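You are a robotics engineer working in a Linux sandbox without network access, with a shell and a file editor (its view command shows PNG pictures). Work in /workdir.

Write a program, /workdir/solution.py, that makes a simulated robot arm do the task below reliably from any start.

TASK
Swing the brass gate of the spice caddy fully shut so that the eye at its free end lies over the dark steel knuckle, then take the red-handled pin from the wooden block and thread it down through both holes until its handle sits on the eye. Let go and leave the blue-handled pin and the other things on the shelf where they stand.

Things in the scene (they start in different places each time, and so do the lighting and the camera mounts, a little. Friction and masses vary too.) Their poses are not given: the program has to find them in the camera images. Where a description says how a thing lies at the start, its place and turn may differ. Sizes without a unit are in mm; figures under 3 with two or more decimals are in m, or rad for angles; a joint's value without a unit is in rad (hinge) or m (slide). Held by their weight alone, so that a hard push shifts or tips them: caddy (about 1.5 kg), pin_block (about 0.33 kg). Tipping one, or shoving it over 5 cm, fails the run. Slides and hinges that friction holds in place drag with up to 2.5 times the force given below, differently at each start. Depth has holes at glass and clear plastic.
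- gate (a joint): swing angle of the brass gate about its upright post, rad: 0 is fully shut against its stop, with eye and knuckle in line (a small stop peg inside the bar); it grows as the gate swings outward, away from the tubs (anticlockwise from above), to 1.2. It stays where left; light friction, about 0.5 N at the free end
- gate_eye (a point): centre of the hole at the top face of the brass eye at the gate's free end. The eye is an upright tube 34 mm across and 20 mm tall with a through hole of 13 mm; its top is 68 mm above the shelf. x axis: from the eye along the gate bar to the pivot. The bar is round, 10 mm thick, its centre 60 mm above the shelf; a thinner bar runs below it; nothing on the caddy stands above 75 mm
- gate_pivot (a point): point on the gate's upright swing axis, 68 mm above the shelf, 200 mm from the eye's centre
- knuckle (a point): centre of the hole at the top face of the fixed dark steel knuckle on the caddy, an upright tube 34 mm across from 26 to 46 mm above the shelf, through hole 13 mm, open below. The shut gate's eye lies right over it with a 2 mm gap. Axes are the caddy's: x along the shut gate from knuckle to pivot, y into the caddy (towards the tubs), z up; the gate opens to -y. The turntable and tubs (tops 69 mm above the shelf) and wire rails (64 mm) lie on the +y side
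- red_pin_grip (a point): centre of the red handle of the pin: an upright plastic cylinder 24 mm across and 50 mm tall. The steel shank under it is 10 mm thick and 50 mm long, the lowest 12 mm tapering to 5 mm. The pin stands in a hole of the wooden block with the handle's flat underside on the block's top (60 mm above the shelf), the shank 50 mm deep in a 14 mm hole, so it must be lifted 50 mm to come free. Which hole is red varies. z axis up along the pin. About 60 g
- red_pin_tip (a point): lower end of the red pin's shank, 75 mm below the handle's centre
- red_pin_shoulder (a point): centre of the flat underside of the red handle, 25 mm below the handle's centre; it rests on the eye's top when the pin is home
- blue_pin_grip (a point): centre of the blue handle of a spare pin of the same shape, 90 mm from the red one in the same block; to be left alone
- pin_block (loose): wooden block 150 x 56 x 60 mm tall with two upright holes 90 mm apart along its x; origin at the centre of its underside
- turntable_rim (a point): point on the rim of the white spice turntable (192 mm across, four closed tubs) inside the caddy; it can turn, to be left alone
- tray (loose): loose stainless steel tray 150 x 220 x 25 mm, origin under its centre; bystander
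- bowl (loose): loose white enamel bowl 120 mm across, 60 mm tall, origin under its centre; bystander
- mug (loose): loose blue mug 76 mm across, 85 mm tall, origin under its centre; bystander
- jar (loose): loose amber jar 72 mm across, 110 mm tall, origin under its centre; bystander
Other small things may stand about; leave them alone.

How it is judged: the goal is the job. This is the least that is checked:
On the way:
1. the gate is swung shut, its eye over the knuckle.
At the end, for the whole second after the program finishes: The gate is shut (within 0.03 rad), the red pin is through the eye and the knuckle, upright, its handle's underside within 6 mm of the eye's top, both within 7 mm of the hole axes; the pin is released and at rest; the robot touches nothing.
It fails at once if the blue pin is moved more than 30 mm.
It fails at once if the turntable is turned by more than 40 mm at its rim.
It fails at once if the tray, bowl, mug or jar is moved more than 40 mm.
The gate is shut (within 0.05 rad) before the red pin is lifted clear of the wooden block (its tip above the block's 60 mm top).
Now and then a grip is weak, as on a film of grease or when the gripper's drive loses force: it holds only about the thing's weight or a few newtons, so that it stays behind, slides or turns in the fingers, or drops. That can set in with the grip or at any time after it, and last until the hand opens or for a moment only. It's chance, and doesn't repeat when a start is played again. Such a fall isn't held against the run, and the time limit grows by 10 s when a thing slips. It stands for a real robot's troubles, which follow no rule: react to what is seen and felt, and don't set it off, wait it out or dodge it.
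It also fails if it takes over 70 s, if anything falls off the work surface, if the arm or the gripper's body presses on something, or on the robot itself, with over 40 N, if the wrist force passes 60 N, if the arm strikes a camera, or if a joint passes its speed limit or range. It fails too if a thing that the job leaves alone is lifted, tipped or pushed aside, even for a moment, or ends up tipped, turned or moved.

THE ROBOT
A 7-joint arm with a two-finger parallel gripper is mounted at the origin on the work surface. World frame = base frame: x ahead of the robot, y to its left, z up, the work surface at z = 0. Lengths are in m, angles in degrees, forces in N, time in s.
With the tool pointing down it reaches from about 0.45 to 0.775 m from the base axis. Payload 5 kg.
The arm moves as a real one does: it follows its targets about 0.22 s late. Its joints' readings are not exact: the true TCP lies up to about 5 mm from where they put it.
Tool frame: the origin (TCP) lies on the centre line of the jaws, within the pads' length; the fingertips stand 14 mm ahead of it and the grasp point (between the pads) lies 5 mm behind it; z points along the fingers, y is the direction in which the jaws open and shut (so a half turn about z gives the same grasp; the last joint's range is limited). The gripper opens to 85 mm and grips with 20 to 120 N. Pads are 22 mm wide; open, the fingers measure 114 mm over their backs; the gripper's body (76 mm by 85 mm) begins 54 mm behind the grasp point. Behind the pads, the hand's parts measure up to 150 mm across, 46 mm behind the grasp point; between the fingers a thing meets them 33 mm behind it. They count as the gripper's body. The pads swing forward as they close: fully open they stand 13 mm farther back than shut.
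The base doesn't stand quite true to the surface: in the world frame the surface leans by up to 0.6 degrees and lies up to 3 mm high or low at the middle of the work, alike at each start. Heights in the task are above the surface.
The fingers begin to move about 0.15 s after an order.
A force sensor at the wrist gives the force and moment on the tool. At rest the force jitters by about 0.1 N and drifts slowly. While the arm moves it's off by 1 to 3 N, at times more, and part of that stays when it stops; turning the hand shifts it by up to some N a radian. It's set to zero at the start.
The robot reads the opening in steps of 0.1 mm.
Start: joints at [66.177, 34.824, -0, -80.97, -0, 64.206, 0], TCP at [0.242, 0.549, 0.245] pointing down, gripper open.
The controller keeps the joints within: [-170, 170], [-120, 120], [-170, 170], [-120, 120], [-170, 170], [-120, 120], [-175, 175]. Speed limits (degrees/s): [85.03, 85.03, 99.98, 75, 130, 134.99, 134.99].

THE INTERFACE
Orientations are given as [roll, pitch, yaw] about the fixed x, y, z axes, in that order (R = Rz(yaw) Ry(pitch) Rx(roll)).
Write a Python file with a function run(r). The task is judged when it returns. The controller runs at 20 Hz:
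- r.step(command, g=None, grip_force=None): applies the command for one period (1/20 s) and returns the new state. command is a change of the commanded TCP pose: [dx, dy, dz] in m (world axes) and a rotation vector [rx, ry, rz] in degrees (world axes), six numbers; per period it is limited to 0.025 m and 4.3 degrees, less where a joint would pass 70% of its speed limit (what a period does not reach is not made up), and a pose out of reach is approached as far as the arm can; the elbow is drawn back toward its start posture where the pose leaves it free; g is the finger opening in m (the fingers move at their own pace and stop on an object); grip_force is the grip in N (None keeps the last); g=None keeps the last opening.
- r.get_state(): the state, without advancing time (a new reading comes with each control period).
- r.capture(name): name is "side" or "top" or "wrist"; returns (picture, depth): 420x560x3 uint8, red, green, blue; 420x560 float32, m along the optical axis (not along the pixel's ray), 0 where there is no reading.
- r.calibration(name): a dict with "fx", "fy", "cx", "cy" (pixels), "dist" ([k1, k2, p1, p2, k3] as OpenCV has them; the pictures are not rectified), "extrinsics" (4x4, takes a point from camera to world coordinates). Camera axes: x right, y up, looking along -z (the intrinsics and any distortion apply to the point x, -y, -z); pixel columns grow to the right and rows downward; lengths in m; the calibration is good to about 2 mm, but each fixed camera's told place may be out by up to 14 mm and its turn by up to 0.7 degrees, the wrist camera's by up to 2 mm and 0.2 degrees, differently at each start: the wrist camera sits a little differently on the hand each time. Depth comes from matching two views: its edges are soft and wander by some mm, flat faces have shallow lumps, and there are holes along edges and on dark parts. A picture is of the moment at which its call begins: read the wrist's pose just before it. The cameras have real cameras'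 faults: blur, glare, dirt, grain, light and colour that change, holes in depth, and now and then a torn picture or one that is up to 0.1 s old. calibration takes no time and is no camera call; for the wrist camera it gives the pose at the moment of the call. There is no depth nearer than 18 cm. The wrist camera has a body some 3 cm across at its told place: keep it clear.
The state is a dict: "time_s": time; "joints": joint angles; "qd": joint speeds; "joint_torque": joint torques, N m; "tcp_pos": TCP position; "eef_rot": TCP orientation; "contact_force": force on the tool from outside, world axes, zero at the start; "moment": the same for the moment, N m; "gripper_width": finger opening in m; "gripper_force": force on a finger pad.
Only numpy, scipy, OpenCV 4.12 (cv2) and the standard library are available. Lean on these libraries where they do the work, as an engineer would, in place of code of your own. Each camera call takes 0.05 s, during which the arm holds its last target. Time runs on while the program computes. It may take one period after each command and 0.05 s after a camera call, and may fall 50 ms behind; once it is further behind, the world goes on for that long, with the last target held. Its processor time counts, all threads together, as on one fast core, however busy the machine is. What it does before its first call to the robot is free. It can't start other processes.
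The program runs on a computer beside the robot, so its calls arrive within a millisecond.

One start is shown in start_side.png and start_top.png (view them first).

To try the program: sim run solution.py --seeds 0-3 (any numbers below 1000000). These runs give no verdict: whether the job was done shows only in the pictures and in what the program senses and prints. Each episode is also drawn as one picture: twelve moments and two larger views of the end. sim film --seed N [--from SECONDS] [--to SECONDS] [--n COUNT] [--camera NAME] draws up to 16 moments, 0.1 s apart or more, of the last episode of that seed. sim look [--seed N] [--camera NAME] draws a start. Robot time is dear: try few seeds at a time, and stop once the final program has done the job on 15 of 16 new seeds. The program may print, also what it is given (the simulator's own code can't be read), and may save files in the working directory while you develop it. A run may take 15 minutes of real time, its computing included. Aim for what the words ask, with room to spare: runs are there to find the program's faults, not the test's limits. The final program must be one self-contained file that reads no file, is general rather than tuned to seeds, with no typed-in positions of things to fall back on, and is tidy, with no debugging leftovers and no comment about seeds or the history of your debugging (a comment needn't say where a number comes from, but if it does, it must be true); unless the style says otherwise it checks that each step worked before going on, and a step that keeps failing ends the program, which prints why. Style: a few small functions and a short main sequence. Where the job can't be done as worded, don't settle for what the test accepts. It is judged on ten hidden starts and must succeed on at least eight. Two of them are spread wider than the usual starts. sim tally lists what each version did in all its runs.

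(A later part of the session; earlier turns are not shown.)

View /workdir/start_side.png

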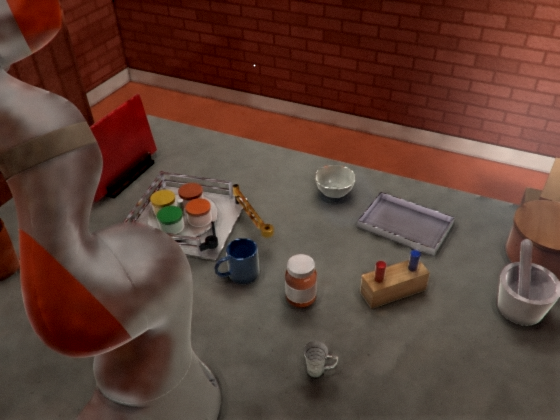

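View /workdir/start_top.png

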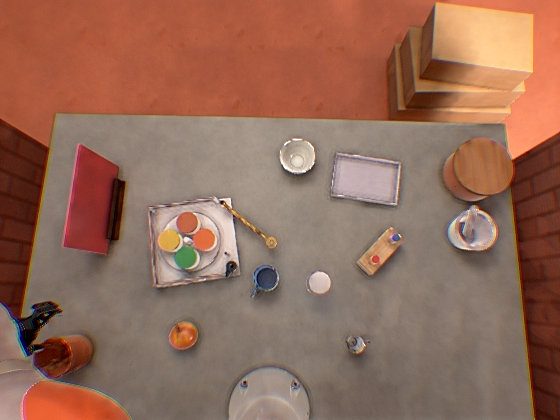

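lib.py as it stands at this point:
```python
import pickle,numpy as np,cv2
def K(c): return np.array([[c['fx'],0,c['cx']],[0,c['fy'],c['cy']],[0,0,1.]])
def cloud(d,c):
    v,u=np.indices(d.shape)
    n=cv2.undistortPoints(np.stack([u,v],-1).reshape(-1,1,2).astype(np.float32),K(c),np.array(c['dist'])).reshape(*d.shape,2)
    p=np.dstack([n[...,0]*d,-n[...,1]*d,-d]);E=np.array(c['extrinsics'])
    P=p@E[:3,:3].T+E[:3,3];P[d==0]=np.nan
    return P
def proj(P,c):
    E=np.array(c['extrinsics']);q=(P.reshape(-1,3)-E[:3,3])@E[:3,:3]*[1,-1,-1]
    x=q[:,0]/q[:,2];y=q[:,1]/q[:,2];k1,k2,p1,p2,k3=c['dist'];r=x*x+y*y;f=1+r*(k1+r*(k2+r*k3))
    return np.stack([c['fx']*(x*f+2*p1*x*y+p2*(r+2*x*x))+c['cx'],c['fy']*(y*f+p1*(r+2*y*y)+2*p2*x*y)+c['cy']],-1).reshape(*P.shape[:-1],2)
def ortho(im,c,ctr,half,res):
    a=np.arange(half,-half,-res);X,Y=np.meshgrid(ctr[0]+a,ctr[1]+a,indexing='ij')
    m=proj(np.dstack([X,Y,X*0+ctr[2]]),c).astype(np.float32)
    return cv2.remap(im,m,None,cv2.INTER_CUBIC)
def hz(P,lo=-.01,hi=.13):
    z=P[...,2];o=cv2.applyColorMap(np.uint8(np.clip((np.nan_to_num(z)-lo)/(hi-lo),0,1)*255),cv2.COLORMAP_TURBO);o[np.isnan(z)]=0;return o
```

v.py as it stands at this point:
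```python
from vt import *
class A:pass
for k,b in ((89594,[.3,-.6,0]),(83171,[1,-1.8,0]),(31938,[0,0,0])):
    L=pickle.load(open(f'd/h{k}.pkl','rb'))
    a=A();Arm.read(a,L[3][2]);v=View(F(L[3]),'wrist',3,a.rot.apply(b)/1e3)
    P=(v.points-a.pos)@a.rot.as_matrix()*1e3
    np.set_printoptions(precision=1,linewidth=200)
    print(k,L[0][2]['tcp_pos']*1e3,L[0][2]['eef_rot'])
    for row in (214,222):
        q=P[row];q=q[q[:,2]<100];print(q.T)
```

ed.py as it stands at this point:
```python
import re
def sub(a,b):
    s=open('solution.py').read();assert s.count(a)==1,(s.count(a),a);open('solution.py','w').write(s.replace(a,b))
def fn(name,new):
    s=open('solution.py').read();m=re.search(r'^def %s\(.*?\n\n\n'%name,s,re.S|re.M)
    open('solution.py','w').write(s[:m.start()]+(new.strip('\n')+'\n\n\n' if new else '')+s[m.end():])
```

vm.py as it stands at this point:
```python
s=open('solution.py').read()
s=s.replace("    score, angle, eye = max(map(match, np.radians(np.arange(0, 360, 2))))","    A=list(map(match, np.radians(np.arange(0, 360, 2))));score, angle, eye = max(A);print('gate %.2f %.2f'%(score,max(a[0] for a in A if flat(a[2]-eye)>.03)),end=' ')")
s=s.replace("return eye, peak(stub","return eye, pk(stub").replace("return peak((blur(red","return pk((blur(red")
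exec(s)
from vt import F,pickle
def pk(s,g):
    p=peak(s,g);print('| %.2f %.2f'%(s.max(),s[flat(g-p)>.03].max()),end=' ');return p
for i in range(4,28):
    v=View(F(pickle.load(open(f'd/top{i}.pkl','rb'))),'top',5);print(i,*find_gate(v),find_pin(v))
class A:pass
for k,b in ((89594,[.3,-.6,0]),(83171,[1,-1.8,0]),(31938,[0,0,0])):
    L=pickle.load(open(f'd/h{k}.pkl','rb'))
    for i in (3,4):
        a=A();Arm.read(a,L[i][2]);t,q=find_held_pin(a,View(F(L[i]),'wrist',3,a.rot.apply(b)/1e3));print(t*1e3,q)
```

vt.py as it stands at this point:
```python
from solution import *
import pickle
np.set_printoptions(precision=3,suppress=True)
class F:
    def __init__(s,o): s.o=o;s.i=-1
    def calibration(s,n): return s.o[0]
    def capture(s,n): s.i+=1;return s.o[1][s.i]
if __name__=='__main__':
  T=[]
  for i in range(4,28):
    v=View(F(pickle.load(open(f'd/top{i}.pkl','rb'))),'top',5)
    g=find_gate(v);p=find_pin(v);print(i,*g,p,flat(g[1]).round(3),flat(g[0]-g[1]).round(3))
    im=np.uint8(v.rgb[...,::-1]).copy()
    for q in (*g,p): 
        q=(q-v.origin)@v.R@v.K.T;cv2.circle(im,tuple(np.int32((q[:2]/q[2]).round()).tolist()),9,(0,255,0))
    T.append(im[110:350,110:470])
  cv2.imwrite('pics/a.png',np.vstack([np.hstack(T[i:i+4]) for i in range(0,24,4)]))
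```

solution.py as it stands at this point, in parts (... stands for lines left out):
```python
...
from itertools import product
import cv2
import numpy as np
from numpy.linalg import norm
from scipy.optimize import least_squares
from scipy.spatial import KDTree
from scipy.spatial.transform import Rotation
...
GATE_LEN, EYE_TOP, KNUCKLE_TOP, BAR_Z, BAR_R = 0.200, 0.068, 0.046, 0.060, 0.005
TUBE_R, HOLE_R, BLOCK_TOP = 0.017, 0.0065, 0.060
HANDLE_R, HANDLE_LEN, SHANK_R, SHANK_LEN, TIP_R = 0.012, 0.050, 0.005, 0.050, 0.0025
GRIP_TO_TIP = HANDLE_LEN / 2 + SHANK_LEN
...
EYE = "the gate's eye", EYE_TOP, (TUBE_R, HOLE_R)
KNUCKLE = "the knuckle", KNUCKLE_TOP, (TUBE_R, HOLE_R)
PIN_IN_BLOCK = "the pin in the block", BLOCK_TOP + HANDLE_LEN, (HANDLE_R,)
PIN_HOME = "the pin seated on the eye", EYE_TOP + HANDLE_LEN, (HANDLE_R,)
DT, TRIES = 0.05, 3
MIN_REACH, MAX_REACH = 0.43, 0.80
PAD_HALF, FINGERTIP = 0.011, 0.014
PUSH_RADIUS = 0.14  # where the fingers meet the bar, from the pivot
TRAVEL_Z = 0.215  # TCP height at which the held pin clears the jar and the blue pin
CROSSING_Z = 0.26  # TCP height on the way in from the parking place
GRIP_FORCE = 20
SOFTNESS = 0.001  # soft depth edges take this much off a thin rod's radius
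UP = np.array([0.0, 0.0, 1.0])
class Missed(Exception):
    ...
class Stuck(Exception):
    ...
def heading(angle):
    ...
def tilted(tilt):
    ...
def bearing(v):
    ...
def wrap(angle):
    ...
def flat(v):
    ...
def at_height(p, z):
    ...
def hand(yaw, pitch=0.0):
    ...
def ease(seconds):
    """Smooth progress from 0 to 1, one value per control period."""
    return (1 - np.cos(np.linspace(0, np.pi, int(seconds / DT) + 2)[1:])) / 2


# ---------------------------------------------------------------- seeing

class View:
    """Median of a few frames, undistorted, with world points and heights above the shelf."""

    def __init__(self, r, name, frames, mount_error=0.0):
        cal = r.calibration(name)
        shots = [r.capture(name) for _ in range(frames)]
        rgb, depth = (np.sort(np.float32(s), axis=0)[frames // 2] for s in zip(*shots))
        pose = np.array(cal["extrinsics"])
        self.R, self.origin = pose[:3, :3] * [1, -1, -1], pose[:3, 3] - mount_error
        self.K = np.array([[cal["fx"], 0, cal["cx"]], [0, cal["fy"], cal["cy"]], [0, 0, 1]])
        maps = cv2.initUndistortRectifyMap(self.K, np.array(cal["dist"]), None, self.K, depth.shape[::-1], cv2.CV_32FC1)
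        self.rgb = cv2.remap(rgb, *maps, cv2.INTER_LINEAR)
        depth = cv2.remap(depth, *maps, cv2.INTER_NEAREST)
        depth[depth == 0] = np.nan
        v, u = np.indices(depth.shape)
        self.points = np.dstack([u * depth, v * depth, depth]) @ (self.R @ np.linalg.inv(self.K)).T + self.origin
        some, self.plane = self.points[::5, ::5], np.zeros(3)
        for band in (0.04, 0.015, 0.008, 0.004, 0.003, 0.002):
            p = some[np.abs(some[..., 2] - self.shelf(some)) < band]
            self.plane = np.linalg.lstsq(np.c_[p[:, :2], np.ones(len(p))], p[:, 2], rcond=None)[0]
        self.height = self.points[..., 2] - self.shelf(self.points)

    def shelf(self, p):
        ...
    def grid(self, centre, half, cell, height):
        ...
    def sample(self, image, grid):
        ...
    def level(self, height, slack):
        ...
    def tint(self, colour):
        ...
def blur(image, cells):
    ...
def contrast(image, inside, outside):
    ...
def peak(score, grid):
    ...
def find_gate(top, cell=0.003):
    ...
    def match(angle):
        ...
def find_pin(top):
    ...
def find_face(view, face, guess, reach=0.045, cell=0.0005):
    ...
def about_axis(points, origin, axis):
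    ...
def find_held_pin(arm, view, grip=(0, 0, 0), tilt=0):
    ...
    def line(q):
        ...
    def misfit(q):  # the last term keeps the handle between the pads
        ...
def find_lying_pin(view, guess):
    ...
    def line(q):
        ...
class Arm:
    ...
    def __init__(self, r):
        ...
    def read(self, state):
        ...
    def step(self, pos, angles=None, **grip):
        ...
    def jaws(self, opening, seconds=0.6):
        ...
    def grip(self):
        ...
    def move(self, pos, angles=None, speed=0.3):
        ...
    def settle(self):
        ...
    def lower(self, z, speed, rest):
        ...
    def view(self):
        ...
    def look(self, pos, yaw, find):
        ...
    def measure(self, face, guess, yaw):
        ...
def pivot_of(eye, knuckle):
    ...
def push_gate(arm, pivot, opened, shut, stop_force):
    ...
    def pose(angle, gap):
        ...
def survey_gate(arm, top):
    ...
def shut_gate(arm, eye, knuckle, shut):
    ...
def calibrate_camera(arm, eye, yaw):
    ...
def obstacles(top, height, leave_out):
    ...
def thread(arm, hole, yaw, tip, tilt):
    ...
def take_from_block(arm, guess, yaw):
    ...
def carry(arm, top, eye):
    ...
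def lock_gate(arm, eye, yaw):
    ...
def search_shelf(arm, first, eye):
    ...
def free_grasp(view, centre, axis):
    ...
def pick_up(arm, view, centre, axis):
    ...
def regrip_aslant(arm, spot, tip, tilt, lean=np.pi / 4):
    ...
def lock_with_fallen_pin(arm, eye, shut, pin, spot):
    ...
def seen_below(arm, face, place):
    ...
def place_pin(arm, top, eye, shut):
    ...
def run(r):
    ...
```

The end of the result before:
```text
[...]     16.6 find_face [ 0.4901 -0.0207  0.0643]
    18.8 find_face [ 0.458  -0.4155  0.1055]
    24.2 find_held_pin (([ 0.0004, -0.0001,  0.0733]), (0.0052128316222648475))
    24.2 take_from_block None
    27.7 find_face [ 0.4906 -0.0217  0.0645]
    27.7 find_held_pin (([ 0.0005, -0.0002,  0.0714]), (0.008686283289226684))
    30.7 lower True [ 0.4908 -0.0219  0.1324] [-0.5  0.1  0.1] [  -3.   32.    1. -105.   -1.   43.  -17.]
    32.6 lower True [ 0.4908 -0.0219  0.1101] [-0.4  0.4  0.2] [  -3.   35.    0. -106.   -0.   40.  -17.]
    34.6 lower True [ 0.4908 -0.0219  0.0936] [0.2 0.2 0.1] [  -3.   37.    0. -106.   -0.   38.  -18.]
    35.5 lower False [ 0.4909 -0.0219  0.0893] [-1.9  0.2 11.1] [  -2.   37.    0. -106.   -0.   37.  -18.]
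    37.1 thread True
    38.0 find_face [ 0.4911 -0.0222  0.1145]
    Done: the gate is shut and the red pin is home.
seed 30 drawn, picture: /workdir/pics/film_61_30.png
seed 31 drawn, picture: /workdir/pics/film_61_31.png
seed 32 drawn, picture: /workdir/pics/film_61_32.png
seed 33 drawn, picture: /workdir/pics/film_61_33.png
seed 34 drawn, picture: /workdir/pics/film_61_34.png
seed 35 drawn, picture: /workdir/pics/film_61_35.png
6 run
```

```bash
cd /workdir; cat > dbg.txt <<'E'

import pickle
_s=Arm.settle
def _settle(self):
    _s(self);print('err',(self.pos-self.target).round(4),self.pos.round(3))
Arm.settle=_settle
def find_face(v,f,g):
    pickle.dump((v.__dict__,g),open('/workdir/d/k35.pkl','wb'));print(v.plane,v.shelf(g),g);raise Stuck('dump')
E
cat solution.py dbg.txt > p.py; sim run p.py --seeds 35
cat > v.py <<'E'
from vt import *
from lib import hz
d,g=pickle.load(open('d/k35.pkl','rb'))
cv2.imwrite('pics/a.png',np.hstack([np.uint8(d['rgb'][...,::-1]),hz(d['height'][...,None].repeat(3,2),-.008,.008),hz(d['points'])]))
E
python3 v.py
```

View /workdir/pics/a.png

```text
seed 35: ran (5.76 s, 0.56 s of it while the program computed)
  peaks (forces smoothed over 0.04 s; joint_speed as a share of its limit): {'wrist_N': 3.31, 'joint_speed': 0.66}
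  printed:
    err [-0.      0.      0.0001] [ 0.488 -0.037  0.146]
    [ 0.00704498  0.06491325 -0.00202422] 0.00018911865453966276 [ 0.48162897 -0.01817388  0.05163529]
    Stopped: dump
seed 35 drawn, picture: /workdir/pics/film_62_35.png
1 run
```

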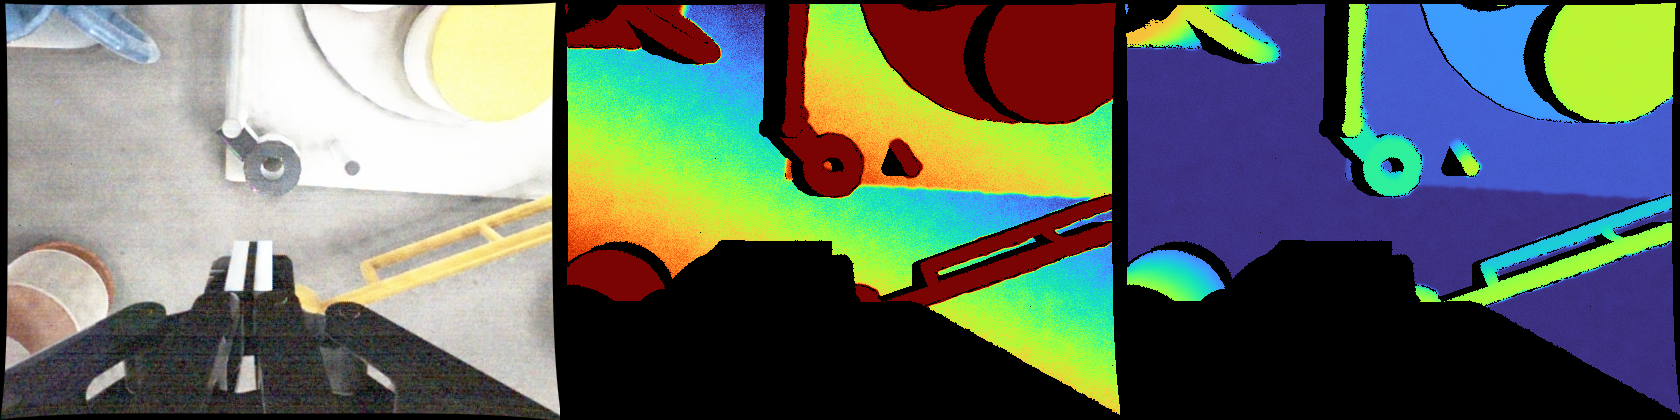

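```bash
cd /workdir; cat > e6.py <<'E'
from ed import *
sub('''        some, self.plane = self.points[::5, ::5], np.zeros(3)
        for band in (0.04, 0.015, 0.008, 0.004, 0.003, 0.002):
            p = some[np.abs(some[..., 2] - self.shelf(some)) < band]
            self.plane = np.linalg.lstsq(np.c_[p[:, :2], np.ones(len(p))], p[:, 2], rcond=None)[0]
''','''        self.plane = fit_shelf(self.points[::5, ::5], SHELF_BANDS[name])
''')
sub('''class View:''','''def fit_shelf(points, bands):
    """Plane z = ax + by + c of the shelf, grown from the lowest surface near z = 0."""
    x, y, z = points[np.abs(points[..., 2]) < 0.05].T
    terms, plane = np.c_[x, y, np.ones(len(z))], [0, 0, np.percentile(z, 15)]
    for band in bands:
        near = np.abs(z - terms @ plane) < band
        plane = np.linalg.lstsq(terms[near], z[near], rcond=None)[0]
    return plane


class View:''')
sub("UP = np",'''# Successive inlier bands of the shelf fit; the wrist's are narrow to shut out the caddy's base plate.
SHELF_BANDS = {"top": (0.04, 0.015, 0.008, 0.004, 0.003), "wrist": (0.002, 0.0015, 0.0015)}
UP = np''')
E
python3 e6.py; python3 -c "
from vt import *
d,g=pickle.load(open('d/k35.pkl','rb'));print(fit_shelf(d['points'],SHELF_BANDS['wrist']))"; python3 vm.py | awk 'NR<=24{printf "%s/%s ",$2,$3} NR>24'
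cat > stay.txt <<'E'

_st=Arm.step;_D={}
def _step(self,pos,angles=None,**g):
    if self.holding and 'p' not in _D: _D['p']=self.pos;g=dict(g=0.026)
    if 'p' in _D and 'done' not in _D and self.pos[2]-_D['p'][2]>.042: _D['done']=1;g=dict(g=0)
    _st(self,pos,angles,**g)
Arm.step=_step
E
cat solution.py trace.txt stay.txt > p.py; sim run p.py --seeds 35; cat solution.py
```

```text
[-0.001  0.003 -0.003]
0.85/0.65 0.73/0.50 0.86/0.61 0.89/0.63 0.83/0.62 0.75/0.61 0.84/0.62 0.66/0.46 0.80/0.57 0.57/0.38 0.89/0.65 0.83/0.54 0.84/0.57 0.73/0.54 0.86/0.61 0.87/0.61 0.85/0.65 0.84/0.62 0.81/0.57 0.90/0.63 0.83/0.60 0.82/0.57 0.84/0.61 0.82/0.54 [-1.426 -0.202 75.268] -0.01851484698158123
[-1.542 -0.127 75.582] -0.020482007492376525
[ 0.87  -0.929 72.88 ] 0.012044462687374644
[ 0.708 -1.138 73.333] 0.009693760259284924
[-0.102 -0.838 73.918] -0.0014525738316228038
[-0.09  -0.747 73.882] -0.0004456246281787368
seed 35: ran (43.98 s, 1.18 s of it while the program computed)
  peaks (forces smoothed over 0.04 s; joint_speed as a share of its limit): {'wrist_N': 12.39, 'joint_speed': 0.66}
  printed:
    4.7 find_face [ 0.4886 -0.0222  0.0424]
    5.8 find_face [ 0.531 -0.101  0.064]
    12.4 find_face [ 0.4891 -0.0217  0.0643]
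    14.7 find_face [ 0.4901 -0.0207  0.0643]
    16.9 find_face [ 0.458  -0.4155  0.1054]
    21.1 take_from_block RAISED the pin is not in the fingers
    Setback: the pin is not in the fingers
    22.4 find_face [ 0.4585 -0.416   0.1056]
    23.5 find_face [ 0.458  -0.416   0.1056]
    28.9 find_held_pin (([ 0.001 , -0.0001,  0.0716]), (0.014288511545226505))
    28.9 take_from_block None
    32.3 find_face [ 0.4906 -0.0217  0.0645]
    32.3 find_held_pin (([0.0009, 0.    , 0.0719]), (0.013333058584188389))
    35.3 lower True [ 0.4907 -0.0216  0.1328] [ 0.1  0.  -0.1] [  -3.   33.    1. -105.   -1.   43.  -17.]
    37.3 lower True [ 0.4907 -0.0216  0.1105] [ 0.2 -0.   0.3] [  -3.   35.    0. -106.   -1.   40.  -17.]
    39.3 lower True [ 0.4907 -0.0216  0.094 ] [ 0.1 -0.1 -0.1] [  -2.   37.    0. -106.   -0.   38.  -17.]
    40.3 lower False [ 0.4908 -0.0217  0.0894] [-1.8 -0.3 13.1] [  -2.   37.    0. -106.   -0.   38.  -17.]
    41.8 thread True
    42.7 find_face [ 0.4911 -0.0222  0.1145]
    Done: the gate is shut and the red pin is home.
seed 35 drawn, picture: /workdir/pics/film_63_35.png
1 run
"""Swing the spice caddy's gate shut and lock it with the red-handled pin.

The top camera finds things roughly, the wrist camera measures them, and the wrist
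force ends each contact. Units are m, rad, N and s.
"""
from itertools import product

import cv2
import numpy as np
from numpy.linalg import norm
from scipy.optimize import least_squares
from scipy.spatial import KDTree
from scipy.spatial.transform import Rotation

cv2.setNumThreads(1)

GATE_LEN, EYE_TOP, KNUCKLE_TOP, BAR_Z, BAR_R = 0.200, 0.068, 0.046, 0.060, 0.005
TUBE_R, HOLE_R, BLOCK_TOP = 0.017, 0.0065, 0.060
HANDLE_R, HANDLE_LEN, SHANK_R, SHANK_LEN, TIP_R = 0.012, 0.050, 0.005, 0.050, 0.0025
GRIP_TO_TIP = HANDLE_LEN / 2 + SHANK_LEN
# Level round faces: name, height above the shelf, radii of the rims.
EYE = "the gate's eye", EYE_TOP, (TUBE_R, HOLE_R)
KNUCKLE = "the knuckle", KNUCKLE_TOP, (TUBE_R, HOLE_R)
PIN_IN_BLOCK = "the pin in the block", BLOCK_TOP + HANDLE_LEN, (HANDLE_R,)
PIN_HOME = "the pin seated on the eye", EYE_TOP + HANDLE_LEN, (HANDLE_R,)

DT, TRIES = 0.05, 3
MIN_REACH, MAX_REACH = 0.43, 0.80
PAD_HALF, FINGERTIP = 0.011, 0.014
PUSH_RADIUS = 0.14  # where the fingers meet the bar, from the pivot
TRAVEL_Z = 0.215  # TCP height at which the held pin clears the jar and the blue pin
CROSSING_Z = 0.26  # TCP height on the way in from the parking place
GRIP_FORCE = 20
SOFTNESS = 0.001  # soft depth edges take this much off a thin rod's radius
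# Successive inlier bands of the shelf fit; the wrist's are narrow to shut out the caddy's base plate.
SHELF_BANDS = {"top": (0.04, 0.015, 0.008, 0.004, 0.003), "wrist": (0.002, 0.0015, 0.0015)}
UP = np.array([0.0, 0.0, 1.0])


class Missed(Exception):
    """A step did not work."""


class Stuck(Exception):
    """There is no safe way to go on."""


def heading(angle):
    return np.array([np.cos(angle), np.sin(angle), 0.0])


def tilted(tilt):
    """The tool's z axis turned about the jaws' axis, in the tool frame."""
    return np.array([np.sin(tilt), 0.0, np.cos(tilt)])


def bearing(v):
    return np.arctan2(v[..., 1], v[..., 0])


def wrap(angle):
    return (angle + np.pi) % (2 * np.pi) - np.pi


def flat(v):
    """Horizontal length."""
    return norm(v[..., :2], axis=-1)


def at_height(p, z):
    return np.r_[p[:2], z]


def hand(yaw, pitch=0.0):
    """The tool pointing down with its x axis at yaw, then pitched about the jaws' axis."""
    return Rotation.from_euler("ZXY", [yaw, np.pi, pitch])


def ease(seconds):
    """Smooth progress from 0 to 1, one value per control period."""
    return (1 - np.cos(np.linspace(0, np.pi, int(seconds / DT) + 2)[1:])) / 2


# ---------------------------------------------------------------- seeing

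def fit_shelf(points, bands):
    """Plane z = ax + by + c of the shelf, grown from the lowest surface near z = 0."""
    x, y, z = points[np.abs(points[..., 2]) < 0.05].T
    terms, plane = np.c_[x, y, np.ones(len(z))], [0, 0, np.percentile(z, 15)]
    for band in bands:
        near = np.abs(z - terms @ plane) < band
        plane = np.linalg.lstsq(terms[near], z[near], rcond=None)[0]
    return plane


class View:
    """Median of a few frames, undistorted, with world points and heights above the shelf."""

    def __init__(self, r, name, frames, mount_error=0.0):
        cal = r.calibration(name)
        shots = [r.capture(name) for _ in range(frames)]
        rgb, depth = (np.sort(np.float32(s), axis=0)[frames // 2] for s in zip(*shots))
        pose = np.array(cal["extrinsics"])
        self.R, self.origin = pose[:3, :3] * [1, -1, -1], pose[:3, 3] - mount_error
        self.K = np.array([[cal["fx"], 0, cal["cx"]], [0, cal["fy"], cal["cy"]], [0, 0, 1]])
        maps = cv2.initUndistortRectifyMap(self.K, np.array(cal["dist"]), None, self.K, depth.shape[::-1], cv2.CV_32FC1)
        self.rgb = cv2.remap(rgb, *maps, cv2.INTER_LINEAR)
        depth = cv2.remap(depth, *maps, cv2.INTER_NEAREST)
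        depth[depth == 0] = np.nan
        v, u = np.indices(depth.shape)
        self.points = np.dstack([u * depth, v * depth, depth]) @ (self.R @ np.linalg.inv(self.K)).T + self.origin
        self.plane = fit_shelf(self.points[::5, ::5], SHELF_BANDS[name])
        self.height = self.points[..., 2] - self.shelf(self.points)

    def shelf(self, p):
        return p[..., :2] @ self.plane[:2] + self.plane[2]

    def grid(self, centre, half, cell, height):
        """Square of world points at a height above the shelf."""
        a = np.arange(-half, half + cell / 2, cell)
        p = np.dstack(np.meshgrid(centre[0] + a, centre[1] + a, [0.0]))
        p[..., 2] = self.shelf(p) + height
        return p

    def sample(self, image, grid):
        """The image as it falls on a grid of world points."""
        q = (grid - self.origin) @ self.R @ self.K.T
        return cv2.remap(np.float32(image), np.float32(q[..., :2] / q[..., 2:]), None, cv2.INTER_LINEAR)

    def level(self, height, slack):
        return np.abs(self.height - height) < slack

    def tint(self, colour):
        """How much more "red" or "brass" than the shelf each pixel is, from 0 to 1."""
        r, g, b = cv2.split(self.rgb)
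        tint = r - g - np.abs(g - b) if colour == "red" else np.minimum(r, 1.3 * g) - b
        tint /= r + g + b + 30
        return np.clip((tint - np.median(tint[self.level(0, 0.01)])) / 0.12, 0, 1)


def blur(image, cells):
    return cv2.GaussianBlur(image, None, cells)


def contrast(image, inside, outside):
    """Mean under one mask less the mean under another, at every placement."""
    return cv2.filter2D(image, -1, inside / inside.sum() - outside / outside.sum())


def peak(score, grid):
    return grid[np.unravel_index(score.argmax(), score.shape)]


def find_gate(top, cell=0.003):
    """Rough eye and knuckle: a raised brass bar with a free round end, and a low dark stub on its arc."""
    grid = top.grid([0.5, 0], 0.4, cell, BAR_Z + BAR_R)
    raised = cv2.morphologyEx(np.uint8(top.level(BAR_Z, 0.025)), cv2.MORPH_CLOSE, None)
    gate = top.sample(raised * (1 + top.tint("brass")) / 2, grid)
    y, x = np.mgrid[-72:73, -72:73] * cell
    weight = 1 + (np.hypot(x, y) < 2 * TUBE_R)

    def match(angle):
        c, s, _ = heading(angle)
        along = np.clip(x * c + y * s, 0, GATE_LEN - 0.01)
        gap = np.minimum(np.hypot(x - along * c, y - along * s) - BAR_R, np.hypot(x, y) - TUBE_R)
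        fit = contrast(gate, weight * (gap < 0), weight * (np.abs(gap - 0.01) < 0.006))
        return fit.max(), angle, peak(fit, grid)

    score, angle, eye = max(map(match, np.radians(np.arange(0, 360, 2))))
    if score < 0.3:
        raise Stuck("the top camera does not show the gate")
    pivot = eye + GATE_LEN * heading(angle)
    grid = top.grid(pivot, 0.25, cell, KNUCKLE_TOP)
    light = np.log(top.sample(top.rgb.max(axis=2), grid) + 10)
    stub = blur(top.sample(top.level(KNUCKLE_TOP, 0.012), grid), 3) + blur(light, 10) - blur(light, 3)
    swing = wrap(angle - bearing(pivot - grid))
    on_arc = (np.abs(flat(pivot - grid) - GATE_LEN) < 0.012) & (swing > 0.1) & (swing < 1.3)
    return eye, peak(stub * on_arc, grid)


def find_pin(top):
    """Rough top of the red handle: a small, tall red spot with the block's top around it."""
    grid = top.grid([0.5, 0], 0.7, 0.003, BLOCK_TOP + HANDLE_LEN)
    red = top.sample(top.tint("red") * (top.level(BLOCK_TOP + HANDLE_LEN, 0.025) | np.isnan(top.height)), grid)
    block = top.sample(top.level(BLOCK_TOP, 0.012), grid - HANDLE_LEN * UP)
    return peak((blur(red, 2) - 2 * blur(red, 8)) * blur(block, 8), grid)


def find_face(view, face, guess, reach=0.045, cell=0.0005):
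    """Centre of a level round face: found in depth, refined on its rims in the picture."""
    name, height, radii = face
    grid = view.grid(guess, reach + 0.025, cell, height)
    y, x = np.mgrid[-46:47, -46:47] * cell
    rho, phi = np.hypot(x, y), np.arctan2(y, x)
    solid = sum(rho < radius for radius in radii) == 1
    level = view.sample(view.level(height, 0.004), grid)
    fit = contrast(level, solid, ~solid & (rho < radii[0] + 0.005)) * (flat(grid - guess) < reach)
    if fit.max() < 0.55:
        raise Missed(f"cannot see {name}")
    gy, gx = np.gradient(blur(view.sample(view.rgb, grid), 1), axis=(0, 1))
    xx, yy, xy = (gx * gx).sum(2), (gy * gy).sum(2), (gx * gy).sum(2)
    power = xx + yy + 4 * np.median(xx + yy) + 2
    rims = sum(np.exp(-0.5 * ((rho - radius) / cell) ** 2) for radius in radii)
    radial = (cv2.filter2D((xx - yy) / power, -1, rims * np.cos(2 * phi))
              + cv2.filter2D(2 * xy / power, -1, rims * np.sin(2 * phi))) / rims.sum()
    return peak(fit + radial, grid)


def about_axis(points, origin, axis):
    """Distances of points along a line and from it."""
    return (points - origin) @ axis, norm(np.cross(points - origin, axis), axis=-1)


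def find_held_pin(arm, view, grip=(0, 0, 0), tilt=0):
    """Tip of the held pin in the tool frame and its tilt about the jaws' axis, given how it was gripped."""
    frame, pinch = arm.rot * Rotation.from_euler("y", tilt), arm.pos + arm.rot.apply(grip)
    p = frame.inv().apply(view.points[view.height > 0.09] - pinch)
    p = p[(np.abs(p[:, 0]) < 0.05) & (np.abs(p[:, 1]) < 0.012) & (p[:, 2] < 0.115)]
    dense = p[KDTree(p).query_ball_point(p, 0.002, return_length=True) > 6]
    shank = dense[np.abs(dense[:, 2].max(initial=0) - 0.015 - dense[:, 2]) < 0.012]
    if len(shank) < 50:
        raise Missed("cannot see the pin in the hand")

    def line(q):
        return at_height(q, 0), tilted(q[2])

    def misfit(q):  # the last term keeps the handle between the pads
        return np.r_[about_axis(shank, *line(q))[1] - (SHANK_R - SOFTNESS), 5 * q[0]]

    x, y, z = np.median(shank, axis=0)
    fit = least_squares(misfit, [0, y, np.arctan2(x - SHANK_R, z)], loss="soft_l1", f_scale=0.0005, x_scale="jac")
    if np.median(np.abs(fit.fun)) > 0.001:
        raise Missed("what is under the hand does not look like the pin's shank")
    origin, axis = line(fit.x)
    # Depth smears at the outline, so the length comes from where the lines of sight meet the tip's near side.
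    camera, front = frame.inv().apply(view.origin - pinch), np.cross([0, 1, 0], axis)
    rays = p[about_axis(p, origin, axis)[1] < 0.007] - camera
    hits = camera + rays * ((TIP_R - SOFTNESS - (camera - origin) @ front) / (rays @ front))[:, None]
    tip = origin + axis * np.sort((hits - origin) @ axis)[-3]
    return grip + Rotation.from_euler("y", tilt).apply(tip), tilt + fit.x[2]


def find_lying_pin(view, guess):
    """Handle centre of the fallen pin and the direction of its tip."""
    near = (flat(view.points - guess) < 0.12) & (view.height > 0.004)
    red = view.tint("red") * (near & (flat(view.points - guess) < 0.06))
    count, labels, stats, _ = cv2.connectedComponentsWithStats(np.uint8(blur(red, 2) > 0.4 * blur(red, 2).max()))
    blobs = [view.points[(labels == i) & near] for i in range(1, count) if stats[i, cv2.CC_STAT_AREA] > 300]
    if not blobs:
        raise Missed("cannot see the fallen pin")
    handle = min(blobs, key=lambda blob: flat(blob.mean(axis=0) - guess))
    start = handle.mean(axis=0) - 0.8 * HANDLE_R * UP
    axis, *across = np.linalg.svd(handle - handle.mean(axis=0), full_matrices=False)[2]

    def line(q):
        direction = axis + q[2:] @ across
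        return start + q[:2] @ across, direction / norm(direction)

    fit = least_squares(lambda q: about_axis(handle, *line(q))[1] - HANDLE_R, np.zeros(4),
                        loss="soft_l1", f_scale=0.0005, x_scale="jac")
    if np.median(np.abs(fit.fun)) > 0.001:
        raise Missed("the red thing in view is not the pin's handle")
    origin, axis = line(fit.x)
    centre = origin + axis * np.percentile((handle - origin) @ axis, [2, 98]).mean()
    along, off = about_axis(view.points[near], centre, axis)
    shank = along[(off < SHANK_R + 0.002) & (np.abs(np.abs(along) - 0.05) < 0.02)]
    return centre, axis if shank.sum() > 0 else -axis


# ---------------------------------------------------------------- moving

class Arm:
    """Keeps the commanded pose: a TCP position and the (yaw, pitch) of the hand."""

    def __init__(self, r):
        self.r, self.holding, self.mount_error = r, False, np.zeros(3)
        self.read(r.get_state())
        self.target, self.target_rot = self.pos, self.rot
        self.angles = np.array([bearing(self.rot.apply([1, 0, 0])), 0.0])
        self.park = self.pos + [0.04, 0, 0.05], self.angles

    def read(self, state):
        self.pos, self.force = np.array(state["tcp_pos"]), np.array(state["contact_force"])
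        self.rot = Rotation.from_euler("xyz", state["eef_rot"], degrees=True)
        self.width, self.squeeze = state["gripper_width"], state["gripper_force"]

    def step(self, pos, angles=None, **grip):
        self.angles = self.angles if angles is None else np.array(angles)
        rot = hand(*self.angles)
        turn = (rot * self.target_rot.inv()).as_rotvec(degrees=True)
        self.read(self.r.step(np.r_[pos - self.target, turn], **grip))
        self.target, self.target_rot = pos, rot
        if self.holding and self.width < HANDLE_R:
            self.holding = False
            raise Missed("the pin is not in the fingers")

    def jaws(self, opening, seconds=0.6):
        self.holding = False
        for _ in range(round(seconds / DT)):
            self.step(self.target, g=opening, grip_force=GRIP_FORCE)

    def grip(self):
        self.jaws(0, 0.8)
        self.holding = True

    def move(self, pos, angles=None, speed=0.3):
        start, first = self.target, self.angles
        turn = np.zeros(2) if angles is None else angles - first
        for s in ease(max(norm(pos - start) / speed, abs(turn[0]) / 0.95, abs(turn[1]) / 0.55, 0.3)):
            self.step(start + s * (pos - start), first + s * turn)

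    def settle(self):
        """Let the arm catch up, and make up any motion that the controller cut short."""
        goal = self.target
        for _ in range(2):
            for i in range(30):
                before = self.pos
                self.step(goal)
                if i > 6 and norm(self.pos - before) < 0.0001:
                    break
            if norm(self.pos - goal) < 0.0005 and (self.rot * self.target_rot.inv()).magnitude() < 0.005:
                return
            self.target, self.target_rot = self.pos, self.rot

    def lower(self, z, speed, rest):
        """Go down to z, yielding sideways; False if something pushes back first."""
        while self.target[2] > z + 1e-6:
            force = self.force - rest
            if force[2] > 4:
                self.step(self.pos + 0.001 * UP)
                return False
            give = np.clip((force - np.clip(force, -0.8, 0.8)) * 1e-4, -2e-4, 2e-4)
            self.step(at_height(self.target + give, max(z, self.target[2] - speed * DT)))
        return True

    def view(self):
        self.settle()
        return View(self.r, "wrist", 3, self.rot.apply(self.mount_error))

    def look(self, pos, yaw, find):
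        """Apply find to the wrist view from pos; shift a little if glare or a depth hole spoils it."""
        if not MIN_REACH - 0.06 < flat(pos) < MAX_REACH:
            raise Stuck(f"the place to work at, {pos[:2].round(2)}, is out of reach")
        for back, aside in ((0, 0), (0.025, 0.02), (0.01, -0.025)):
            p = pos - hand(yaw).apply([back, aside, 0])
            self.move(at_height(p * max(1, MIN_REACH / flat(p)), p[2]), (yaw, 0))
            view = self.view()
            try:
                return find(view)
            except Missed as why:
                failure = why
        raise failure

    def measure(self, face, guess, yaw):
        above = at_height(guess - 0.02 * heading(yaw), face[1] + 0.1)
        return self.look(above, yaw, lambda view: find_face(view, face, guess))


# ---------------------------------------------------------------- the gate

def pivot_of(eye, knuckle):
    """The point a gate's length from both, about which the eye shuts clockwise."""
    chord = eye - knuckle
    rise = np.sqrt(GATE_LEN ** 2 - flat(chord) ** 2 / 4)
    return at_height((eye + knuckle) / 2 + rise * heading(bearing(chord) + np.pi / 2), eye[2])


def push_gate(arm, pivot, opened, shut, stop_force):
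    """Push the bar along its arc with the closed fingers, then creep until the stop is felt."""
    def pose(angle, gap):
        contact = pivot - PUSH_RADIUS * heading(angle) - 0.006 * UP
        return contact - (BAR_R + PAD_HALF + gap) * heading(angle + np.pi / 2), (angle + np.pi / 2, 0)

    start, angles = pose(opened, 0.012)
    arm.jaws(0, DT)
    arm.move(start + 0.08 * UP, angles)
    arm.settle()
    arm.move(start, speed=0.12)
    for s in ease(0.4 + abs(opened - shut) / 0.45):
        arm.step(*pose(opened + s * (shut - opened), 0.012 - 0.006 * s))
    drag = []
    for gap in np.arange(0.006, -0.005, -0.00025):
        arm.step(*pose(shut, gap))
        drag.append(-arm.force @ heading(shut + np.pi / 2))
        if len(drag) > 8 and drag[-1] > np.median(drag) + stop_force:
            break
    arm.step(arm.pos)
    arm.move(*pose(shut, 0.012))
    arm.move(arm.target + 0.07 * UP, speed=0.2)


def survey_gate(arm, top):
    """The open gate's eye, the knuckle, and the direction from the knuckle to the pivot."""
    eye, knuckle = find_gate(top)
    yaw = bearing(pivot_of(eye, knuckle) - knuckle) + np.pi / 2
    arm.move(*arm.park)
    arm.jaws(0, DT)
    arm.move(at_height(knuckle, CROSSING_Z), (yaw, 0))
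    knuckle, eye = arm.measure(KNUCKLE, knuckle, yaw), arm.measure(EYE, eye, yaw)
    return eye, knuckle, bearing(pivot_of(eye, knuckle) - knuckle)


def shut_gate(arm, eye, knuckle, shut):
    """Push the gate until its eye is seen over the knuckle; returns the eye's place."""
    pivot = at_height(knuckle + GATE_LEN * heading(shut), eye[2])
    pushes = 0
    while wrap(bearing(pivot - eye) - shut) > 0.01:
        pushes += 1
        if pushes > TRIES:
            raise Stuck("the gate does not shut")
        push_gate(arm, pivot, bearing(pivot - eye), shut, 1.3 * pushes)
        eye = arm.measure(EYE, knuckle, shut + np.pi / 2)
    return eye


def calibrate_camera(arm, eye, yaw):
    """Find the wrist camera's mounting error from the eye's apparent shift as the hand turns."""
    before = arm.rot.as_matrix()
    again = arm.measure(EYE, eye, yaw)
    arm.mount_error[:2] = np.linalg.solve((before - arm.rot.as_matrix())[:2, :2], (eye - again)[:2])
    return again - arm.rot.apply(arm.mount_error)


# ---------------------------------------------------------------- the pin

def obstacles(top, height, leave_out):
    """Search tree of the places where something stands over height, apart from a masked part."""
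    solid = cv2.medianBlur(np.uint8((top.height > height) & ~leave_out), 3)
    return KDTree(top.points[(solid > 0) & np.isfinite(top.height)][:, :2])


def thread(arm, hole, yaw, tip, tilt):
    """Lower the held pin upright into a hole and let go; False, still holding it, if it does not enter."""
    entry = hole - hand(yaw, -tilt).apply(tip)
    arm.move(at_height(entry, arm.target[2]), (yaw, -tilt))
    arm.move(entry + 0.006 * UP, speed=0.1)
    arm.settle()
    rest = arm.force
    for depth, speed in (0.005, 0.008), (0.028, 0.012), (SHANK_LEN - 0.006, 0.008), (SHANK_LEN + 0.005, 0.004):
        if not arm.lower(entry[2] - depth, speed, rest):
            break
    entered = entry[2] - arm.pos[2] > 0.01
    if entered:
        arm.jaws(0.045)
        arm.move(arm.target - arm.rot.apply([0, 0, 0.05]), speed=0.12)
    arm.move(at_height(arm.target, TRAVEL_Z), speed=0.15)
    return entered


def take_from_block(arm, guess, yaw):
    """Draw the pin from the block; put it back if it has slid in the fingers."""
    pin = arm.measure(PIN_IN_BLOCK, guess, yaw)
    arm.jaws(0.05, DT)
    arm.move(pin + 0.03 * UP, speed=0.15)
    arm.settle()
    arm.move(pin - HANDLE_LEN / 2 * UP, speed=0.08)
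    arm.settle()
    arm.grip()
    arm.move(at_height(pin, TRAVEL_Z), speed=0.1)
    tip, tilt = arm.look(arm.target, yaw, lambda view: find_held_pin(arm, view))
    if norm(tip - GRIP_TO_TIP * UP) > 0.01 and thread(arm, pin - HANDLE_LEN * UP, yaw, tip, tilt):
        raise Missed("the pin slid in the fingers and was put back")


def carry(arm, top, eye):
    """Carry the pin to above the eye, on the curve that keeps farthest from tall things."""
    start, end = arm.target, at_height(eye, TRAVEL_Z)
    tall = obstacles(top, 0.078, flat(top.points - start) < 0.045)
    s = ease(flat(end - start) / 0.16)[:, None]
    paths = [start + s * (end - start) + 4 * s * (1 - s) * bulge * heading(bearing(start + end))
             for bulge in (0.03, 0.07, 0.11)]
    for pos in max(paths, key=lambda path: tall.query(path[:, :2])[0].clip(0, 0.08).sum()):
        arm.step(pos)


def lock_gate(arm, eye, yaw):
    """Measure eye and held pin in one view, and thread the one through the other."""
    for _ in range(TRIES):
        eye, held = arm.look(at_height(eye, TRAVEL_Z), yaw,
                             lambda view: (find_face(view, EYE, eye), find_held_pin(arm, view)))
        if thread(arm, eye, yaw, *held):
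            return
    raise Stuck("the pin does not enter the eye")


def search_shelf(arm, first, eye):
    """Where something red has newly come to lie, and a clear patch of shelf; None if nothing has."""
    arm.move(at_height(arm.target, CROSSING_Z))
    arm.move(*arm.park)
    top = View(arm.r, "top", 5)
    low = top.level(0.05, 0.07)
    new = blur((top.tint("red") - cv2.dilate(first.tint("red"), None)).clip(0) * low, 2) * low
    new *= blur(np.float32(np.abs(top.height - first.height) > 0.01), 2)
    if new.max() < 0.15:
        return None
    pin = peak(new, top.points)
    spots = top.grid(eye, 0.4, 0.01, 0)
    spots = spots[np.abs(flat(spots) - 0.58) < 0.08]
    room = obstacles(top, 0.015, flat(top.points - pin) < 0.04).query(spots[:, :2])[0]
    return pin, peak(room.clip(0, 0.11) - 0.05 * flat(spots - eye), spots)


def free_grasp(view, centre, axis):
    """The most upright grip on the lying handle that leaves the hand clear of other things."""
    things = view.points[(view.height > 0.008) & (flat(view.points - centre) < 0.15)]
    for twist, pitch, shift in product((0, 0.2, -0.2), (0, 0.25, -0.25, 0.5, -0.5), (0, 0.012, -0.012)):
        turn = wrap(bearing(axis) + twist - bearing(centre))
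        if abs(turn) > 2.95 or pitch * np.cos(turn) > 0.26:  # last joint's range; stretched wrist
            continue
        angles = bearing(centre) + turn, pitch
        pos = centre + shift * axis + (FINGERTIP * np.cos(pitch) + PAD_HALF * np.sin(abs(pitch)) - 0.0085) * UP
        x, y, z = hand(*angles).inv().apply(things - pos).T
        x, y = np.abs(x), np.abs(y)
        fingers = (x < 0.014) & (y > 0.017) & (y < 0.035) & (z < FINGERTIP)
        body = (x < np.where(z < -0.055, 0.042, 0.023)) & (y < np.minimum(0.02 - z, 0.07)) & (z < -0.025)
        if (fingers | body).sum() < 15:
            return pos, angles
    raise Stuck("the pin fell where the fingers have no room")


def pick_up(arm, view, centre, axis):
    """Lift the fallen pin; returns its tip and tilt in the hand."""
    if flat(centre) < MIN_REACH - 0.01:
        raise Stuck("the pin fell out of reach")
    grasp, (yaw, pitch) = free_grasp(view, centre, axis)
    before = grasp - hand(yaw, pitch).apply(0.02 * UP)
    above = grasp - hand(yaw, pitch).apply(0.16 * UP)
    arm.jaws(0.036, DT)
    arm.move(above, (yaw, pitch))
    arm.settle()
    arm.move(before, speed=0.15)
    arm.move(grasp + 0.003 * UP, speed=0.04)
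    arm.settle()
    arm.lower(grasp[2], 0.008, arm.force)
    arm.grip()
    tilt = np.arccos(-axis[2]) - pitch
    tip = arm.rot.inv().apply(centre - arm.pos) * [1, 0, 1] + GRIP_TO_TIP * tilted(tilt)
    arm.move(above, speed=0.15)
    return tip, tilt


def regrip_aslant(arm, spot, tip, tilt, lean=np.pi / 4):
    """Lay the pin down at spot and grip it with the hand leaning back over the handle.

    Returns the gripped point of the pin's axis in the tool frame, and the pin's new tilt.
    """
    yaw, pitch = bearing(spot) + np.pi / 2, np.pi / 2 - tilt
    centre = spot + HANDLE_R * UP
    laid = centre + GRIP_TO_TIP * heading(yaw) - hand(yaw, pitch).apply(tip)
    pinch = centre - 0.012 * heading(yaw)  # far enough back for the tip to be within the depth range
    arm.move(at_height(laid, 0.17), (yaw, pitch))
    arm.move(laid + 0.008 * UP, speed=0.15)
    arm.settle()
    arm.lower(laid[2] - 0.001, 0.008, arm.force)
    arm.jaws(0.032, 0.4)
    arm.move(pinch + 0.012 * UP)
    arm.move(pinch + 0.012 * UP, (yaw, lean))
    arm.settle()
    arm.lower(pinch[2] + 0.007, 0.008, arm.force)
    arm.grip()
    grip = arm.rot.inv().apply(pinch - arm.pos)
    arm.move(at_height(arm.target, TRAVEL_Z), speed=0.2)
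    return grip, np.pi / 2 - lean


def lock_with_fallen_pin(arm, eye, shut, pin, spot):
    """Make sure the fall left the gate shut, then bring the pin upright and thread it."""
    yaw = bearing(eye) + np.pi / 2
    arm.move(at_height(eye, CROSSING_Z), (yaw, 0))
    eye = shut_gate(arm, arm.measure(EYE, eye, yaw), eye, shut)
    view, lying = arm.look(at_height(pin, 0.19), yaw, lambda view: (view, find_lying_pin(view, pin)))
    gripped = regrip_aslant(arm, at_height(spot, view.shelf(spot)), *pick_up(arm, view, *lying))
    for _ in range(TRIES):
        held = arm.look(at_height(eye, TRAVEL_Z), yaw, lambda view: find_held_pin(arm, view, *gripped))
        if thread(arm, eye, yaw, *held):
            return
    raise Stuck("the picked-up pin does not enter the eye")


def seen_below(arm, face, place):
    """Whether the hand is near a place and finds a face there."""
    if flat(arm.pos - place) > 0.07:
        return False
    arm.move(at_height(place, TRAVEL_Z), (arm.angles[0], 0))
    try:
        find_face(arm.view(), face, place)
    except Missed:
        return False
    return True


def place_pin(arm, top, eye, shut):
    """Bring the pin home, from the block or from wherever it has fallen, and see that it is."""
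    pin, fallen = find_pin(top), None
    for _ in range(TRIES + 1):
        try:
            if fallen:
                lock_with_fallen_pin(arm, eye, shut, *fallen)
            else:
                take_from_block(arm, pin, shut)
                carry(arm, top, eye)
                lock_gate(arm, eye, shut)
        except Missed as why:
            if arm.holding and arm.squeeze > GRIP_FORCE / 2:
                raise
            print(f"Setback: {why}")
            arm.jaws(arm.width, DT)
            arm.move(at_height(arm.target, TRAVEL_Z), speed=0.15)
        if seen_below(arm, PIN_HOME, eye):
            return
        fallen = None if seen_below(arm, PIN_IN_BLOCK, pin) else search_shelf(arm, top, eye)
    raise Stuck("the pin could not be brought home")


def run(r):
    arm = Arm(r)
    top = View(r, "top", 5)
    try:
        eye, knuckle, shut = survey_gate(arm, top)
        eye = shut_gate(arm, eye, knuckle, shut)
        eye = calibrate_camera(arm, eye, shut)
        place_pin(arm, top, eye, shut)
        print("Done: the gate is shut and the red pin is home.")
    except (Missed, Stuck) as why:
        print(f"Stopped: {why}")
```

```bash
cd /workdir; sim run solution.py --seeds 1000-1007 | grep -v -e drawn -e printed:
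cat > ends.py <<'E'
import cv2,glob,sys,numpy as np,os
T=[]
for s in range(int(sys.argv[1]),int(sys.argv[1])+8):
    im=cv2.imread(max(glob.glob(f'pics/film_*_{s}.png'),key=os.path.getmtime))[675:]
    T.append(cv2.putText(cv2.resize(im,None,fx=.75,fy=.75,interpolation=cv2.INTER_AREA),str(s),(5,40),0,.8,(0,0,255),2))
cv2.imwrite('pics/a.png',np.vstack([np.hstack(T[i:i+2]) for i in range(0,8,2)]))
E
python3 ends.py 1000
```

View /workdir/pics/a.png

```text
seed 1000: ran (40.73 s, 0.88 s of it while the program computed)
  peaks (forces smoothed over 0.04 s; joint_speed as a share of its limit): {'wrist_N': 4.13, 'joint_speed': 0.64}
    Done: the gate is shut and the red pin is home.
seed 1001: ran (37.81 s, 0.71 s of it while the program computed)
  peaks (forces smoothed over 0.04 s; joint_speed as a share of its limit): {'wrist_N': 12.45, 'joint_speed': 0.65}
    Done: the gate is shut and the red pin is home.
seed 1002: ran (39.58 s, 0.78 s of it while the program computed)
  peaks (forces smoothed over 0.04 s; joint_speed as a share of its limit): {'wrist_N': 4.71, 'joint_speed': 0.59}
    Done: the gate is shut and the red pin is home.
seed 1003: ran (36.84 s, 0.84 s of it while the program computed)
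  peaks (forces smoothed over 0.04 s; joint_speed as a share of its limit): {'wrist_N': 13.22, 'joint_speed': 0.6}
    Done: the gate is shut and the red pin is home.
seed 1004: ran (38.18 s, 0.83 s of it while the program computed)
  peaks (forces smoothed over 0.04 s; joint_speed as a share of its limit): {'wrist_N': 14.17, 'joint_speed': 0.63}
    Done: the gate is shut and the red pin is home.
seed 1005: ran (38.5 s, 0.7 s of it while the program computed)
  peaks (forces smoothed over 0.04 s; joint_speed as a share of its limit): {'wrist_N': 16.04, 'joint_speed': 0.63}
    Done: the gate is shut and the red pin is home.
seed 1006: ran (38.4 s, 0.75 s of it while the program computed)
  peaks (forces smoothed over 0.04 s; joint_speed as a share of its limit): {'wrist_N': 16.14, 'joint_speed': 0.64}
    Done: the gate is shut and the red pin is home.
seed 1007: ran (38.22 s, 0.77 s of it while the program computed)
  peaks (forces smoothed over 0.04 s; joint_speed as a share of its limit): {'wrist_N': 16.69, 'joint_speed': 0.65}
    Done: the gate is shut and the red pin is home.
8 run
```

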